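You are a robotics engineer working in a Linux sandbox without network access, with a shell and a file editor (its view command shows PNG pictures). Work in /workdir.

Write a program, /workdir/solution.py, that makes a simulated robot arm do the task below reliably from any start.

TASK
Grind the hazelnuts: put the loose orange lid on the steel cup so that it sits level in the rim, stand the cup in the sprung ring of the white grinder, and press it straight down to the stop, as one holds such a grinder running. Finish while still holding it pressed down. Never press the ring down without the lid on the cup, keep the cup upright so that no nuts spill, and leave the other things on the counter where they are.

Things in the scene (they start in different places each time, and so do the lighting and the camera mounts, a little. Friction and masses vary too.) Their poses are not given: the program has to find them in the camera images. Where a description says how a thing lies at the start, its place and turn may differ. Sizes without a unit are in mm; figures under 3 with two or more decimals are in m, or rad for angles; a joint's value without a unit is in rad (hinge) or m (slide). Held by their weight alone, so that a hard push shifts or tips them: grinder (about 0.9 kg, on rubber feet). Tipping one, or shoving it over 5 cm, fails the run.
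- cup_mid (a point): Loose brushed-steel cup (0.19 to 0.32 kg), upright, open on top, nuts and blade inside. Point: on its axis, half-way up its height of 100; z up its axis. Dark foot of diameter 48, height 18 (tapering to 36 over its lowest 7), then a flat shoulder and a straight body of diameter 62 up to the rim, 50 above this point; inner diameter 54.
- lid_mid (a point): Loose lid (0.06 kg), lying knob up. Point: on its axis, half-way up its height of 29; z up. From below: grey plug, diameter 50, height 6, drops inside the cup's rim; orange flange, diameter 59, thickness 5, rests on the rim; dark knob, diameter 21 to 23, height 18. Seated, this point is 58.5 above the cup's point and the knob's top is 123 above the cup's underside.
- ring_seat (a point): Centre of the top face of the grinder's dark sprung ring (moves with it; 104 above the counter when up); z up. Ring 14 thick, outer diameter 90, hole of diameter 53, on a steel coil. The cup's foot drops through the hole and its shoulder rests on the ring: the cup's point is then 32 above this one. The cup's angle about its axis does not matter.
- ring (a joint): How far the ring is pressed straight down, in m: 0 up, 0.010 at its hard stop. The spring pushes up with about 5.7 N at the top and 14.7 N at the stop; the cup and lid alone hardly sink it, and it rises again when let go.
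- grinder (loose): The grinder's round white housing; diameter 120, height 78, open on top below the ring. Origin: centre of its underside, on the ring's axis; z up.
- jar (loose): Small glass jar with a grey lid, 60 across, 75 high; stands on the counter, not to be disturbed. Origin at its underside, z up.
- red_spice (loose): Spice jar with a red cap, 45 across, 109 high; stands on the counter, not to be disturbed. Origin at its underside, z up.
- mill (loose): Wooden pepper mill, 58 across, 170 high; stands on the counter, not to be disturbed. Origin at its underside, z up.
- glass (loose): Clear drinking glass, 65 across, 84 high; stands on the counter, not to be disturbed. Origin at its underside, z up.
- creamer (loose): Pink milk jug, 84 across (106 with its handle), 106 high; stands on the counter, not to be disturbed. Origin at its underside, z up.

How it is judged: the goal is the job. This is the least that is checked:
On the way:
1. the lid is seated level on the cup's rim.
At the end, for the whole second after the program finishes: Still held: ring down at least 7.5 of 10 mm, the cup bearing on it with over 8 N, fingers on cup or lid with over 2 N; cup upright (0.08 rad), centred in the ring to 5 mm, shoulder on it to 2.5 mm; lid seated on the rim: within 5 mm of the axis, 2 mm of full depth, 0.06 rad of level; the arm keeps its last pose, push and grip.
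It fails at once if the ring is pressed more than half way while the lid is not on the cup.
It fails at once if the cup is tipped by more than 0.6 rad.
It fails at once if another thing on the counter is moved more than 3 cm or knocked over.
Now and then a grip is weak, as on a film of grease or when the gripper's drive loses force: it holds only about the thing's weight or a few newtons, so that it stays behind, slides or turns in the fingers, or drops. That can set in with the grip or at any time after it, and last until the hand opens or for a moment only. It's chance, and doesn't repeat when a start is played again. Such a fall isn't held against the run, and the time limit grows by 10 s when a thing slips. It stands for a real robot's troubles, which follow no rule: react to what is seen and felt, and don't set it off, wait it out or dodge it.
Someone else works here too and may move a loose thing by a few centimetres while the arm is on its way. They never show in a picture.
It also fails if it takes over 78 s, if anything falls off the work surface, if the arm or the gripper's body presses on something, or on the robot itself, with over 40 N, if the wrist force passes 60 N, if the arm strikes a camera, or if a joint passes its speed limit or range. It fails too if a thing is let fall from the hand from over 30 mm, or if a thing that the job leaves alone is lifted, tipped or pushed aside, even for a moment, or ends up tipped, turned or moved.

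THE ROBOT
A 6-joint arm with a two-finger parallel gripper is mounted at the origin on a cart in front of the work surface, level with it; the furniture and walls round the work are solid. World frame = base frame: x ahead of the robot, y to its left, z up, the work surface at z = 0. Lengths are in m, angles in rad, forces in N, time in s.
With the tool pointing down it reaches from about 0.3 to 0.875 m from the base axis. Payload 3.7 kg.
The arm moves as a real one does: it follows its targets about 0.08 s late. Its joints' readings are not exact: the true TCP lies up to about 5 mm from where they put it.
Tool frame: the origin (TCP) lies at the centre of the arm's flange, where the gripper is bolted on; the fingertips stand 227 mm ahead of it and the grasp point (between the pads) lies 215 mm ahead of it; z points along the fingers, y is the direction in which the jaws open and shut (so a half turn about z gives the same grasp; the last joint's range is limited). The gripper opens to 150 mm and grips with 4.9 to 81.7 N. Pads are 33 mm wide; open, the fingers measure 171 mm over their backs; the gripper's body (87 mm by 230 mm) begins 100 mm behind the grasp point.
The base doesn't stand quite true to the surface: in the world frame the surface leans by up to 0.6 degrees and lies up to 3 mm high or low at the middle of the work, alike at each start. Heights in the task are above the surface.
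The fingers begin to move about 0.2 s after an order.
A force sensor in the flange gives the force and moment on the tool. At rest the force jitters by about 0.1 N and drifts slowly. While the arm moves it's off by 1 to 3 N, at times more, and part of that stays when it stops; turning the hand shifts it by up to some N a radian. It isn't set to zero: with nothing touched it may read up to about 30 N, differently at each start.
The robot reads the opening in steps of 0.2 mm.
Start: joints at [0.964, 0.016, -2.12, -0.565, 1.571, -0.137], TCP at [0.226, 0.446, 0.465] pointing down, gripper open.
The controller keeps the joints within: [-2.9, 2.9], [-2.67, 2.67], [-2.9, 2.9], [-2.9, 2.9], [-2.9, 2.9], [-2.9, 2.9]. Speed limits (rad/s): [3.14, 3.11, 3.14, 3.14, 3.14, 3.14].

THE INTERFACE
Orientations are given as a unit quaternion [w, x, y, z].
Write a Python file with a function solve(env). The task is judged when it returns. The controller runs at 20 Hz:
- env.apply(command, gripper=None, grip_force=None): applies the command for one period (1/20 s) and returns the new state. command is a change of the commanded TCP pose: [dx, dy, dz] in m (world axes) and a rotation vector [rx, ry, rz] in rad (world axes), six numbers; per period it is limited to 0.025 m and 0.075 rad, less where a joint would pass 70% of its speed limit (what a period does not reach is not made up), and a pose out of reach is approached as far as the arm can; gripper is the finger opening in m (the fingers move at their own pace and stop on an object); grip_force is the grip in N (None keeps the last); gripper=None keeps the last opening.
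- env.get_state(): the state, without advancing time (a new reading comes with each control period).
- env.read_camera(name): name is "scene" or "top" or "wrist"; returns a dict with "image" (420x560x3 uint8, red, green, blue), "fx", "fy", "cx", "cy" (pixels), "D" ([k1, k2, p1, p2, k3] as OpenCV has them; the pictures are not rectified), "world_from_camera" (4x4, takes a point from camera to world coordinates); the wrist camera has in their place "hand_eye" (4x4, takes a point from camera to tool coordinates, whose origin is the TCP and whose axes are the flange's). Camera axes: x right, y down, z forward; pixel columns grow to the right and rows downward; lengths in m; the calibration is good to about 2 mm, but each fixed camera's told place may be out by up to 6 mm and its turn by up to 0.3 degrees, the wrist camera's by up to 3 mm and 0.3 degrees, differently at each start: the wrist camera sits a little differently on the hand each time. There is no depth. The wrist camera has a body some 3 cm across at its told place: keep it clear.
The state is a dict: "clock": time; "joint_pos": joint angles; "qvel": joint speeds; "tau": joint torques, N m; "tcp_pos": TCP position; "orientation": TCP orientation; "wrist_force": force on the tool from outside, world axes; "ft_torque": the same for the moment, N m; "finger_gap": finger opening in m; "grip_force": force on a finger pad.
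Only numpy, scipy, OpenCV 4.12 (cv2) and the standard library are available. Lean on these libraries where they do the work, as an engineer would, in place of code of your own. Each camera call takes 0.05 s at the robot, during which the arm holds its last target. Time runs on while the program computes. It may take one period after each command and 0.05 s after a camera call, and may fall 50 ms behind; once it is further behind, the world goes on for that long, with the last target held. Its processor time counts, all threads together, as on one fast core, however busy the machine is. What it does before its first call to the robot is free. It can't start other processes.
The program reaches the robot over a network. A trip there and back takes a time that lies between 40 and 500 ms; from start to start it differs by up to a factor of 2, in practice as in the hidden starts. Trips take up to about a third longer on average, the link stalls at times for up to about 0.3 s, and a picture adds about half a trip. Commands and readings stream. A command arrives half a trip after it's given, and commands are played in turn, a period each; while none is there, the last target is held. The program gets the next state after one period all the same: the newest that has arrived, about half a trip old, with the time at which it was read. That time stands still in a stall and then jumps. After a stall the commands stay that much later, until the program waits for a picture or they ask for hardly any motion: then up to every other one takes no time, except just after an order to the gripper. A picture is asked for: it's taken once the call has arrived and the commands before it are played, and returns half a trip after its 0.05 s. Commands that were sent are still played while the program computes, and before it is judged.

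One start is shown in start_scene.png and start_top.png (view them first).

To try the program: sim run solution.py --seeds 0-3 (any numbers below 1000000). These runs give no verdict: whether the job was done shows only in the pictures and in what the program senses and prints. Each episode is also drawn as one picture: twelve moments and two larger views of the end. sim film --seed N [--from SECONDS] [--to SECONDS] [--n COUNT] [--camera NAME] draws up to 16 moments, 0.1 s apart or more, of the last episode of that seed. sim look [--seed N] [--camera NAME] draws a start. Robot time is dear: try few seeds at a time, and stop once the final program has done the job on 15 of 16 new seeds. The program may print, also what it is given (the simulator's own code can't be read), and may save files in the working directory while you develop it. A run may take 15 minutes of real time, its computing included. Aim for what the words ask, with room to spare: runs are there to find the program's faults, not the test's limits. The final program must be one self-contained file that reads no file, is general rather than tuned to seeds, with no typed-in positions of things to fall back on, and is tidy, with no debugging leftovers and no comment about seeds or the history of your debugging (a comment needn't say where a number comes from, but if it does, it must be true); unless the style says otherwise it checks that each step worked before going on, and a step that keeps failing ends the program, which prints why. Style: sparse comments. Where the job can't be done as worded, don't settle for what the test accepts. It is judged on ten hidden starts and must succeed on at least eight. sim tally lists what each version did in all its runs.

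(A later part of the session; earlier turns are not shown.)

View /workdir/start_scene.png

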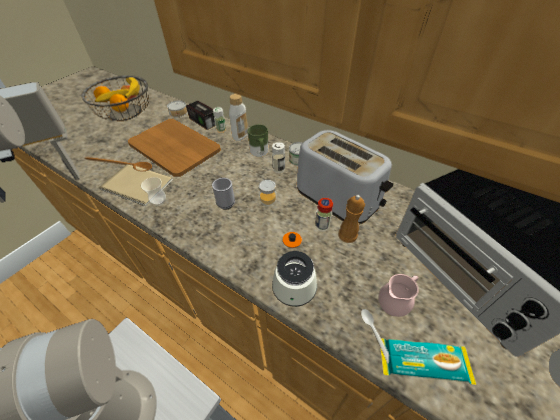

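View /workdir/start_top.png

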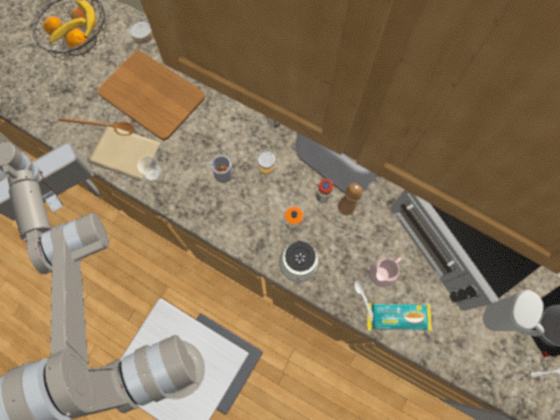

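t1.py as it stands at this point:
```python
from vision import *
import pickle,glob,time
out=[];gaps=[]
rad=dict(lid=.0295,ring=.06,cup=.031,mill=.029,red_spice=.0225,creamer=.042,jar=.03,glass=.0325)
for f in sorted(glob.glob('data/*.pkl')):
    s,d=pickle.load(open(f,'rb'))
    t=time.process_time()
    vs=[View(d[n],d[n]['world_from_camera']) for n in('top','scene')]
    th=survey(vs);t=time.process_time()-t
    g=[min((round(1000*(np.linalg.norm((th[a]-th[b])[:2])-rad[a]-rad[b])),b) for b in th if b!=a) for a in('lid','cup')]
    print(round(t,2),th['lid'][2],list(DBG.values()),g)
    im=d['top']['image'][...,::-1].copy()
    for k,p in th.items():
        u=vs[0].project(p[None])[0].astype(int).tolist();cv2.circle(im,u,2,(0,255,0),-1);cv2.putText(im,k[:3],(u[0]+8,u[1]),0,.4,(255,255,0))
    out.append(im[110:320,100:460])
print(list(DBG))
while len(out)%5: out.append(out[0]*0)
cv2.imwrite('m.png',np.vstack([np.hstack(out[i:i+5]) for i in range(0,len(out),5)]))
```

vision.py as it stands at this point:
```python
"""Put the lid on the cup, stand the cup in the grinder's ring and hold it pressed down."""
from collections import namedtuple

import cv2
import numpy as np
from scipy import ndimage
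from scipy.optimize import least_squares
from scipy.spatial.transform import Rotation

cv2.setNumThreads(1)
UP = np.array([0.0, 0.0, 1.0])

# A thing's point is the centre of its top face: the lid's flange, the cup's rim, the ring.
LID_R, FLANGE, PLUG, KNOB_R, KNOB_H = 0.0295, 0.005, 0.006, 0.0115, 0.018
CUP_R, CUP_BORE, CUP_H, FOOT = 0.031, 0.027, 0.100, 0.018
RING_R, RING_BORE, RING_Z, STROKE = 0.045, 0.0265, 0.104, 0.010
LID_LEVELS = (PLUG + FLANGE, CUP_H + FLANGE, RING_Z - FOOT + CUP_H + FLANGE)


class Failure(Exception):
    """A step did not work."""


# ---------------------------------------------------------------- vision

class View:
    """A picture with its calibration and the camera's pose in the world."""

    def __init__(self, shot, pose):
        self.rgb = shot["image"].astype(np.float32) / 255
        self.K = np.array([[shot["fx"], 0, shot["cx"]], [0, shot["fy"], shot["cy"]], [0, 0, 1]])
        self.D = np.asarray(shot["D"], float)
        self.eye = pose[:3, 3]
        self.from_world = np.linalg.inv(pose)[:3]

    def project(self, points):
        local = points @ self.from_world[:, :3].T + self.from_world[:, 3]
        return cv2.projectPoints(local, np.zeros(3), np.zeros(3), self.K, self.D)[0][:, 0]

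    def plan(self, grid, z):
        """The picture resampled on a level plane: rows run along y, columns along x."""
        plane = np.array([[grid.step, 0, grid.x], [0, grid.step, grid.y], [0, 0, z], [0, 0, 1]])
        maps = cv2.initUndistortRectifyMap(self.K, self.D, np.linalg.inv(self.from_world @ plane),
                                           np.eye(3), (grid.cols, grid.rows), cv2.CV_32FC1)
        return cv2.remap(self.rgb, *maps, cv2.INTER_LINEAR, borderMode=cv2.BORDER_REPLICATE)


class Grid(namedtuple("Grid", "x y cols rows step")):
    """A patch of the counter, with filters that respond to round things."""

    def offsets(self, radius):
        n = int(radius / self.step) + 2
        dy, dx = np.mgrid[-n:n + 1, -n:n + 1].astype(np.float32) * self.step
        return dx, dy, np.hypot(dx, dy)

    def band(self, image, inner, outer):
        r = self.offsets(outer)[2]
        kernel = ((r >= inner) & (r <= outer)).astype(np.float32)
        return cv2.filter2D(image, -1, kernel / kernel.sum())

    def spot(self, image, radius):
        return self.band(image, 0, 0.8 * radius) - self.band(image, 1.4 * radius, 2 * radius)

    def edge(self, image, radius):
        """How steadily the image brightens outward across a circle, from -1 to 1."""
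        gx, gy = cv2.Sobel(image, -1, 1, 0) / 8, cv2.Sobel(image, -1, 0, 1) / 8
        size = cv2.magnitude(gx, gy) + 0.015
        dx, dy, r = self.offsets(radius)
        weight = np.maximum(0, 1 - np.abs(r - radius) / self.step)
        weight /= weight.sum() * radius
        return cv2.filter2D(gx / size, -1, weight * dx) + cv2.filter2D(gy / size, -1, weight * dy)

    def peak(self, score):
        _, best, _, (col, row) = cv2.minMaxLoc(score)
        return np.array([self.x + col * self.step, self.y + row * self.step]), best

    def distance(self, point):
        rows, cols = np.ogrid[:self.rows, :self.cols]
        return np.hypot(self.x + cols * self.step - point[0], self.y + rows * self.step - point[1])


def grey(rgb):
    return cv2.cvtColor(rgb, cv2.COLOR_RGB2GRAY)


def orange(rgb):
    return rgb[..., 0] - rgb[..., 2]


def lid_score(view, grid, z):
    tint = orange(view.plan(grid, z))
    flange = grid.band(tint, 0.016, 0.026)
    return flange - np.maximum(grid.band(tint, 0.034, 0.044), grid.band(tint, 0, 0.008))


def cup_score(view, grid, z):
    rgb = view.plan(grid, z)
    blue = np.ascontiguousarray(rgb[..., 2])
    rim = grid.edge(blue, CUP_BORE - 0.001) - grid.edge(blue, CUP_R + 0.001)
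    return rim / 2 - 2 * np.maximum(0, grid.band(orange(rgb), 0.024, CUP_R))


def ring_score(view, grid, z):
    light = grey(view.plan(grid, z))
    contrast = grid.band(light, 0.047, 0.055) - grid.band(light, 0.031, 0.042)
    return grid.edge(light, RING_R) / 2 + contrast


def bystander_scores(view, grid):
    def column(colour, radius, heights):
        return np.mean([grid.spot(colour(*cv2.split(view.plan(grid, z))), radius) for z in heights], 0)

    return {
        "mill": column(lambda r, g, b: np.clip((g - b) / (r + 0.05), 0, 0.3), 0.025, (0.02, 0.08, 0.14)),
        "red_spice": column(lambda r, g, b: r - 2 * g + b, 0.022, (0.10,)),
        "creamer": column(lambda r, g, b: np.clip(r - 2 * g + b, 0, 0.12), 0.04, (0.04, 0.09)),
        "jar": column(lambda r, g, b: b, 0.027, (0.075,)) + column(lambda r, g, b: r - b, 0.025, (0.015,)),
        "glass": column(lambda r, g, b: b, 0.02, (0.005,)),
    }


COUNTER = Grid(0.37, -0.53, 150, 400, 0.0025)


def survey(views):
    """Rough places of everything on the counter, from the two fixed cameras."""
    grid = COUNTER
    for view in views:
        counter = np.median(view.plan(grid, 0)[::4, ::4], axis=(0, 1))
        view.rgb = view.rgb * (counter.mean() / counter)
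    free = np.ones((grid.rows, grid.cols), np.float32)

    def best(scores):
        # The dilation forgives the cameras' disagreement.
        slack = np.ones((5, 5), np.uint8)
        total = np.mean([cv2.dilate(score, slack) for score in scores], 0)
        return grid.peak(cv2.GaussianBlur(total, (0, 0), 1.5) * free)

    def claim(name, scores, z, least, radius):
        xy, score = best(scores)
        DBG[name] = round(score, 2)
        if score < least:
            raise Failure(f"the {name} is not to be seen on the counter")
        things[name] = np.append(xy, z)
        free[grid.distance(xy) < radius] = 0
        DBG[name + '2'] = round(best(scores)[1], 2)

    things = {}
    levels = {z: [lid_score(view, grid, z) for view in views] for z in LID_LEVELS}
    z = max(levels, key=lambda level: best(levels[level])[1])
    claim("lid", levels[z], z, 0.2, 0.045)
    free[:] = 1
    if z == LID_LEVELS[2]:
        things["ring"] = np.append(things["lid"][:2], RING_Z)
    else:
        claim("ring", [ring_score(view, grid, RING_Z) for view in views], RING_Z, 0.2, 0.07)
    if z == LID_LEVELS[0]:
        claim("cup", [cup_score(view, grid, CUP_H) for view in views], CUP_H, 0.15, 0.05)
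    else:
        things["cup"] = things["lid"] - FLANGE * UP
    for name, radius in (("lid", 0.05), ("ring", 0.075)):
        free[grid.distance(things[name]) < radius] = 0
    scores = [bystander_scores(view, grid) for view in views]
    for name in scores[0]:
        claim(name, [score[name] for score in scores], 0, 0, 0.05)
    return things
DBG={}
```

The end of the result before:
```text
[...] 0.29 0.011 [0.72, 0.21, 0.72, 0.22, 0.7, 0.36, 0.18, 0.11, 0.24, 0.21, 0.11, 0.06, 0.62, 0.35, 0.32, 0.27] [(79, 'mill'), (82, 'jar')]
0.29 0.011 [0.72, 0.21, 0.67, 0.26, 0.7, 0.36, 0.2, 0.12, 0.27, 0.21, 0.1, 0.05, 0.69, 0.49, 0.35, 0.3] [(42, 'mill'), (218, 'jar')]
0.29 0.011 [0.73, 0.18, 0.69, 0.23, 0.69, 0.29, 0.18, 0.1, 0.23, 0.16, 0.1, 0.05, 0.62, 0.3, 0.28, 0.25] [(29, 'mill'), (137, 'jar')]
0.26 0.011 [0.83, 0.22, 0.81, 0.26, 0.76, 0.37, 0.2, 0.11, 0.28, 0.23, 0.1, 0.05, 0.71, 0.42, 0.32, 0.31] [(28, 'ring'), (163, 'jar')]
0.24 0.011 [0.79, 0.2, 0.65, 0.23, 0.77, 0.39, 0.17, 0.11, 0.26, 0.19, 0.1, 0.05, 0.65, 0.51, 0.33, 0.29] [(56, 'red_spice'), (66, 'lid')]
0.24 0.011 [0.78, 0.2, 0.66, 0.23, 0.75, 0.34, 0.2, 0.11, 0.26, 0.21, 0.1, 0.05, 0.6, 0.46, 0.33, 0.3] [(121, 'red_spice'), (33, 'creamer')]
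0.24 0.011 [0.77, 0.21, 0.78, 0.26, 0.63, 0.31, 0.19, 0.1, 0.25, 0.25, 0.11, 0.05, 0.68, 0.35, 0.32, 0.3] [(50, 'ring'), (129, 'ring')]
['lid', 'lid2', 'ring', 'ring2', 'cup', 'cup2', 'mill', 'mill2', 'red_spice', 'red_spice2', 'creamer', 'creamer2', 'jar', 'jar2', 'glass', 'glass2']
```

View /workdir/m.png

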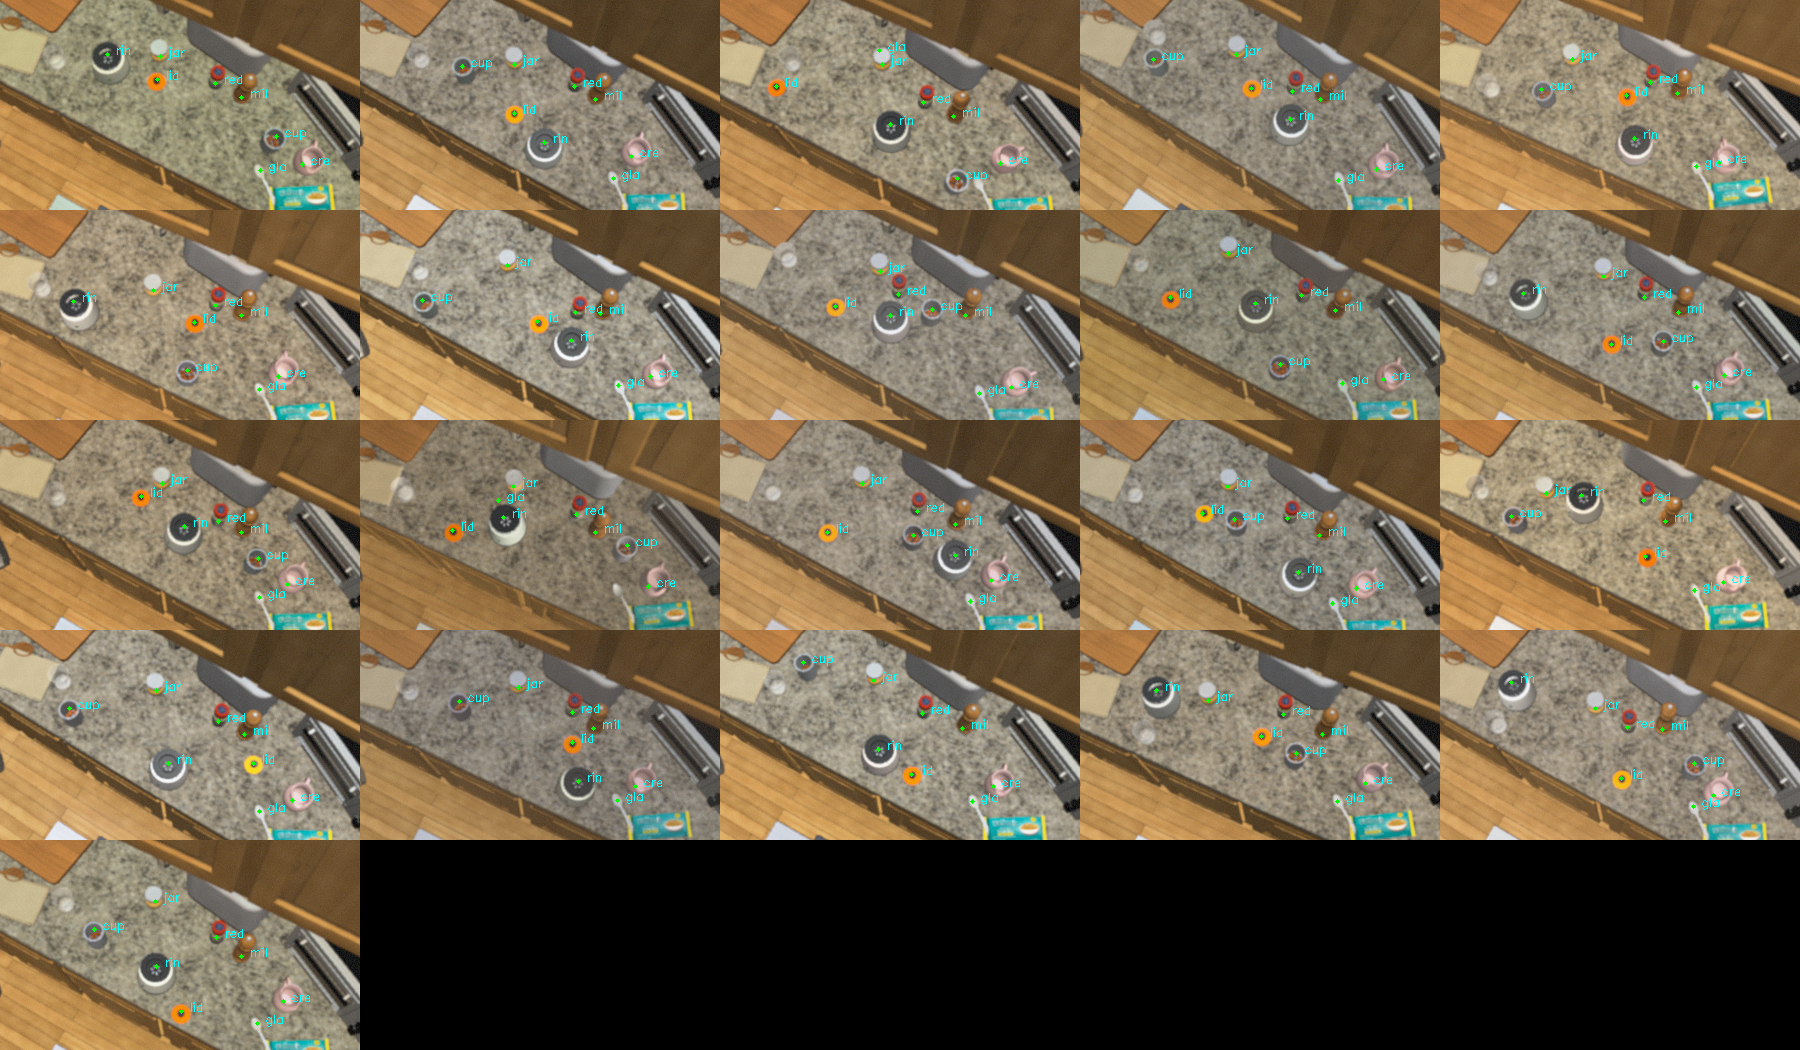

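```bash
cd /workdir; python3 - <<'E'
s=open('vision.py').read()
s=s.replace('''        "glass": column(lambda r, g, b: b, 0.02, (0.005,)),
''','''        "glass": -grid.edge(grey(view.plan(grid, 0.005)), 0.025) - grid.edge(grey(view.plan(grid, 0.084)), 0.033) / 2,
''')
s=s.replace("DBG={}","""
# Circular edges: radius, heights of its upper and lower end, whether it brightens outward.
Edge = namedtuple("Edge", "radius top bottom sign")
MODELS = {
    "lid": (lid_score, 0.2, orange, [Edge(LID_R, 0, -FLANGE, -1)]),
    "cup": (cup_score, 0.15, lambda rgb: rgb[..., 2], [Edge(CUP_BORE, 0, 0, 1), Edge(CUP_R, 0, 0, -1)]),
    "ring": (ring_score, 0.2, grey, [Edge(RING_R, 0, 0, 1)]),
}
AROUND = np.array([[np.cos(a), np.sin(a), 0] for a in np.linspace(0, 2 * np.pi, 96, endpoint=False)])


def trace(view, image, centre, edge, reach):
    \"\"\"Find an edge near its expected outline: model offsets, pixels and pixel normals.\"\"\"
    facing = AROUND @ (view.eye - centre) > edge.radius
    offsets = edge.radius * AROUND + np.outer(np.where(facing, edge.bottom, edge.top), UP)
    pixels = view.project(centre + offsets)
    normals = view.project(centre + offsets + 0.001 * AROUND) - pixels
    normals /= np.linalg.norm(normals, axis=1, keepdims=True)
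    steps = np.arange(-reach - 1, reach + 1.1, 0.25)
    lines = pixels[:, None] + steps[:, None] * normals[:, None]
    profile = ndimage.map_coordinates(image, [lines[..., 1], lines[..., 0]], order=1, mode="nearest")
    slope = edge.sign * ndimage.gaussian_filter1d(profile, 3, axis=1, order=1) * 4
    at = slope[:, 4:-4].argmax(1) + 4
    before, peak, after = (slope[np.arange(len(at)), at + k] for k in (-1, 0, 1))
    found = (peak > max(0.012, 0.3 * np.percentile(peak, 85))) & (peak >= before) & (peak >= after)
    shift = steps[at] + 0.125 * (before - after) / np.minimum(before - 2 * peak + after, -1e-9)
    return offsets[found], (pixels + shift[:, None] * normals)[found], normals[found]


def fit(view, image, centre, edges, axes=np.eye(3)):
    \"\"\"Move the centre along the axes until the edges match; also returns the share that do.\"\"\"
    for reach in (6, 3, 2):
        offsets, pixels, normals = map(np.vstack, zip(*(trace(view, image, centre, e, reach) for e in edges)))
        if len(offsets) < 12:
            return centre, 0.0

        def misfit(mm):
            return ((view.project(centre + mm @ axes / 1000 + offsets) - pixels) * normals).sum(1)

        result = least_squares(misfit, np.zeros(len(axes)), loss="cauchy", f_scale=reach / 6, max_nfev=15)
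        centre = centre + result.x @ axes / 1000
    return centre, np.sum(np.abs(result.fun) < 0.8) / (len(AROUND) * len(edges))


def locate(view, name, guess, span=0.07):
    \"\"\"The thing's point from a wrist picture, or None.\"\"\"
    scorer, least, channel, edges = MODELS[name]
    half = round((span + 0.045) / 0.0015)
    grid = Grid(guess[0] - half * 0.0015, guess[1] - half * 0.0015, 2 * half + 1, 2 * half + 1, 0.0015)
    xy, score = grid.peak(scorer(view, grid, guess[2]) * (grid.distance(guess) < span))
    centre, share = fit(view, channel(view.rgb), np.append(xy, guess[2]), edges)
    DBG['last'] = (name, round(score, 2), round(share, 2), np.round(centre * 1000, 1).tolist())
    return centre if score > least and share > 0.35 else None


def lid_lean(view, lid):
    \"\"\"Level part of the lid's axis, from where the knob's top stands over the flange.\"\"\"
    top, share = fit(view, orange(view.rgb), lid + KNOB_H * UP, [Edge(KNOB_R, 0, -KNOB_H, 1)], np.eye(3)[:2])
    DBG['knob'] = round(share, 2)
    return (top - lid)[:2] / KNOB_H
DBG={}""")
open('vision.py','w').write(s)
E
python3 t1.py | cut -c 80-; cat > t2.py <<'E'
from vision import *
import pickle,time
l,p=pickle.load(open('p2.pkl','rb'))
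G=dict(lid=[.6,.068,.011],ring=[.57,.21,.104],cup=[.57,-.33,.1])
for k,ns in((0,'lid ring'),(1,'lid ring'),(2,'lid ring'),(3,'lid'),(4,'lid ring'),(6,'lid'),(7,'cup')):
    s,d=p[k];T=np.eye(4);T[:3,:3]=Rotation.from_quat(s['orientation'],scalar_first=True).as_matrix();T[:3,3]=s['tcp_pos']
    v=View(d['wrist'],T@d['wrist']['hand_eye'])
    for n in ns.split():
        t=time.process_time();c=locate(v,n,np.array(G[n]));print(k,DBG['last'],round(time.process_time()-t,3), (lid_lean(v,c).round(3),DBG['knob']) if n=='lid' else '')
E
python3 t2.py
```

View /workdir/m.png

```text
.06, 0.69, 0.44, 0.74, 0.53] [(26, 'jar'), (48, 'creamer')]
6, 0.67, 0.36, 0.8, 0.48] [(60, 'ring'), (101, 'glass')]
 0.72, 0.33, 0.64, 0.49] [(33, 'glass'), (90, 'creamer')]
05, 0.62, 0.31, 0.74, 0.47] [(73, 'jar'), (56, 'glass')]
06, 0.61, 0.41, 0.82, 0.53] [(42, 'red_spice'), (102, 'jar')]
, 0.61, 0.47, 0.75, 0.49] [(38, 'red_spice'), (114, 'lid')]
, 0.7, 0.36, 0.75, 0.48] [(41, 'ring'), (80, 'glass')]
 0.65, 0.33, 0.91, 0.49] [(96, 'ring'), (34, 'ring')]
.06, 0.63, 0.39, 0.7, 0.49] [(101, 'glass'), (100, 'ring')]
06, 0.65, 0.42, 0.77, 0.48] [(95, 'cup'), (80, 'mill')]
6, 0.69, 0.38, 0.72, 0.55] [(27, 'jar'), (49, 'creamer')]
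6, 0.54, 0.35, 0.84, 0.45] [(79, 'ring'), (41, 'mill')]
 0.67, 0.36, 0.85, 0.49] [(146, 'jar'), (47, 'ring')]
5, 0.63, 0.3, 0.8, 0.48] [(57, 'cup'), (57, 'lid')]
06, 0.62, 0.35, 0.57, 0.49] [(79, 'mill'), (82, 'jar')]
, 0.69, 0.49, 0.79, 0.5] [(42, 'mill'), (81, 'glass')]
, 0.62, 0.3, 0.68, 0.46] [(29, 'mill'), (127, 'glass')]
5, 0.71, 0.42, 0.77, 0.53] [(28, 'ring'), (49, 'glass')]
5, 0.65, 0.51, 0.8, 0.53] [(56, 'red_spice'), (66, 'lid')]
, 0.6, 0.46, 0.8, 0.53] [(121, 'red_spice'), (33, 'creamer')]
5, 0.68, 0.35, 0.73, 0.48] [(50, 'ring'), (111, 'glass')]
red_spice2', 'creamer', 'creamer2', 'jar', 'jar2', 'glass', 'glass2']
0 ('lid', 0.53, np.float64(1.0), [595.5, 58.8, -3.9]) 0.027 (array([ 0.005, -0.048]), np.float64(0.45))
0 ('ring', 0.49, np.float64(0.77), [570.9, 218.4, 98.9]) 0.024 
1 ('lid', 0.53, np.float64(1.0), [595.0, 58.1, -3.2]) 0.02 (array([-0.022,  0.078]), np.float64(0.52))
1 ('ring', 0.59, np.float64(1.0), [571.2, 217.8, 99.2]) 0.024 
2 ('lid', 0.53, np.float64(1.0), [593.5, 63.1, 3.7]) 0.019 (array([-0.013,  0.01 ]), np.float64(0.75))
2 ('ring', 0.71, np.float64(0.86), [570.8, 218.8, 100.4]) 0.026 
3 ('lid', 0.57, np.float64(1.0), [593.7, 62.5, 5.5]) 0.022 (array([0.047, 0.005]), np.float64(0.51))
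4 ('lid', 0.52, np.float64(1.0), [594.6, 63.8, 1.3]) 0.018 (array([-0.046,  0.01 ]), np.float64(0.56))
4 ('ring', 0.79, np.float64(1.0), [570.8, 219.7, 99.6]) 0.021 
6 ('lid', 0.62, np.float64(0.99), [597.4, 74.6, -3.3]) 0.022 (array([-0.01 ,  0.046]), np.float64(0.42))
7 ('cup', 0.74, np.float64(1.0), [572.9, -335.9, 102.1]) 0.024
```

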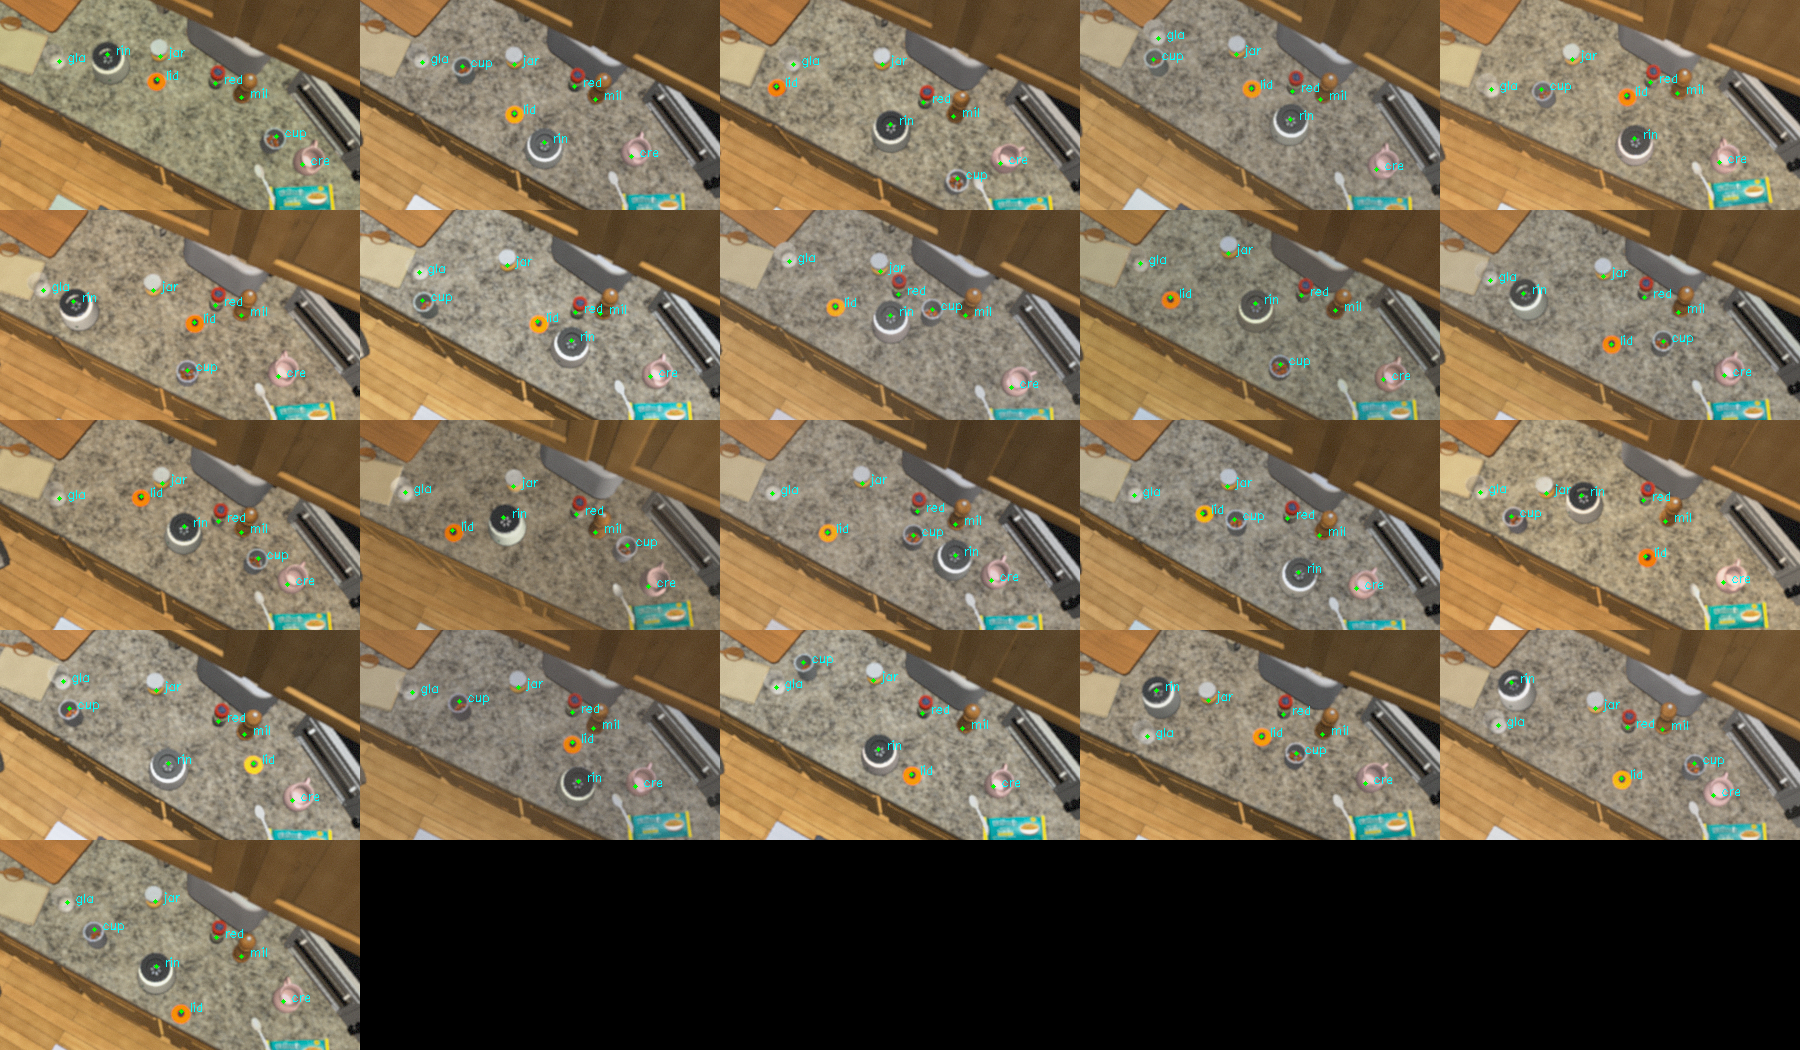

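```bash
cd /workdir; cat > t3.py <<'E'
from vision import *
import pickle,time
np.set_printoptions(linewidth=200,precision=2,suppress=True)
l,p=pickle.load(open('p2.pkl','rb'))
out=[]
for k in(3,2,1,6):
    s,d=p[k];T=np.eye(4);T[:3,:3]=Rotation.from_quat(s['orientation'],scalar_first=True).as_matrix();T[:3,3]=s['tcp_pos']
    v=View(d['wrist'],T@d['wrist']['hand_eye'])
    c=locate(v,'lid',np.array([.6,.068,.011]));u=v.project(c[None])[0].round().astype(int)
    im=d['wrist']['image'];im=cv2.copyMakeBorder(im,50,50,50,50,0)
    out.append(cv2.resize(im[u[1]:u[1]+100,u[0]:u[0]+100,::-1],None,fx=8,fy=8,interpolation=0))
    if k==3:
        print(d['wrist']['image'][u[1],u[0]-49:u[0]-38].T);print(d['wrist']['image'][u[1],u[0]-22:u[0]-11].T);print(d['wrist']['image'][u[1]-49:u[1]-38,u[0]].T)
        for e,cc in((Edge(LID_R,0,0,-1),c),(Edge(.0115,0,0,1),c+KNOB_H*UP)):
            o,px,n=trace(v,orange(v.rgb),cc,e,4);print(((px-v.project(cc+o))*n).sum(1))
cv2.imwrite('m.png',np.vstack([np.hstack(out[:2]),np.hstack(out[2:])]))
E
python3 t3.py
```

View /workdir/m.png

```text
[[156 157 157 156 158 170 213 217 216 216 216]
 [152 152 152 152 153  93 122 131 131 129 131]
 [129 131 131 131 131  30  31  45  42  42  39]]
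[[215 216 216 213 137  58  55  64  74  79  79]
 [133 134 132 132  82  45  43  49  66  68  70]
 [ 43  42  43  45  38  39  37  47  60  65  68]]
[[136 134 138 139 138 147 204 214 214 214 214]
 [126 125 130 128 126 102 120 133 139 137 136]
 [105 101 107 105 102  66  42  50  55  53  52]]
[-0.09  0.31  0.18 -0.15 -0.08 -0.05  0.2   0.23 -0.15 -0.24 -0.14  0.27  0.23 -0.08 -0.2  -0.02  0.19  0.24 -0.09 -0.24 -0.15  0.1   0.21 -0.04 -0.03  0.05  0.34  0.16 -0.13 -0.17 -0.09  0.23  0.26
 -0.02 -0.13 -0.11  0.07  0.16 -0.17 -0.29 -0.19  0.19  0.29 -0.04 -0.26 -0.16  0.03  0.22  0.01 -0.12 -0.19  0.04  0.38  0.08 -0.2  -0.1   0.04  0.38  0.05 -0.02 -0.1   0.03  0.28  0.05 -0.2  -0.23
  0.03  0.28  0.09 -0.16 -0.1   0.19  0.22  0.2  -0.1  -0.19 -0.07  0.33 -0.12 -0.31 -0.21  0.09  0.37  0.11 -0.14 -0.17 -0.11  0.22  0.25 -0.08 -0.15 -0.08  0.24  0.19 -0.11 -0.19]
[-0.2  -0.11 -0.02 -0.06  0.1   0.33  0.17 -0.3  -0.24 -0.19 -0.36 -0.15  0.17  0.2  -0.06 -0.21 -0.46 -0.69 -0.55 -0.48 -0.25 -0.22 -0.28 -0.5  -0.77 -0.69 -0.67 -0.51 -0.34 -0.65 -0.62 -0.87 -1.19
 -1.   -0.98 -1.05 -0.77 -0.64 -0.97 -1.1  -1.28 -1.24 -1.27 -1.09 -0.91 -0.78 -1.12 -1.36 -1.58 -1.57 -1.45 -1.33 -1.12 -0.94 -1.04 -1.06 -1.27 -1.41 -1.41 -1.27 -1.06 -0.93 -0.83 -0.93 -1.03 -1.08
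 -1.05 -1.05 -0.95 -0.74 -0.74 -0.96 -1.07 -1.02 -0.96 -0.84 -0.73 -0.62 -0.53 -0.51 -0.74 -0.88 -0.59 -0.58 -0.53 -0.2  -0.13 -0.52 -0.45 -0.65 -0.45 -0.48 -0.15  0.07  0.3   0.23]
```

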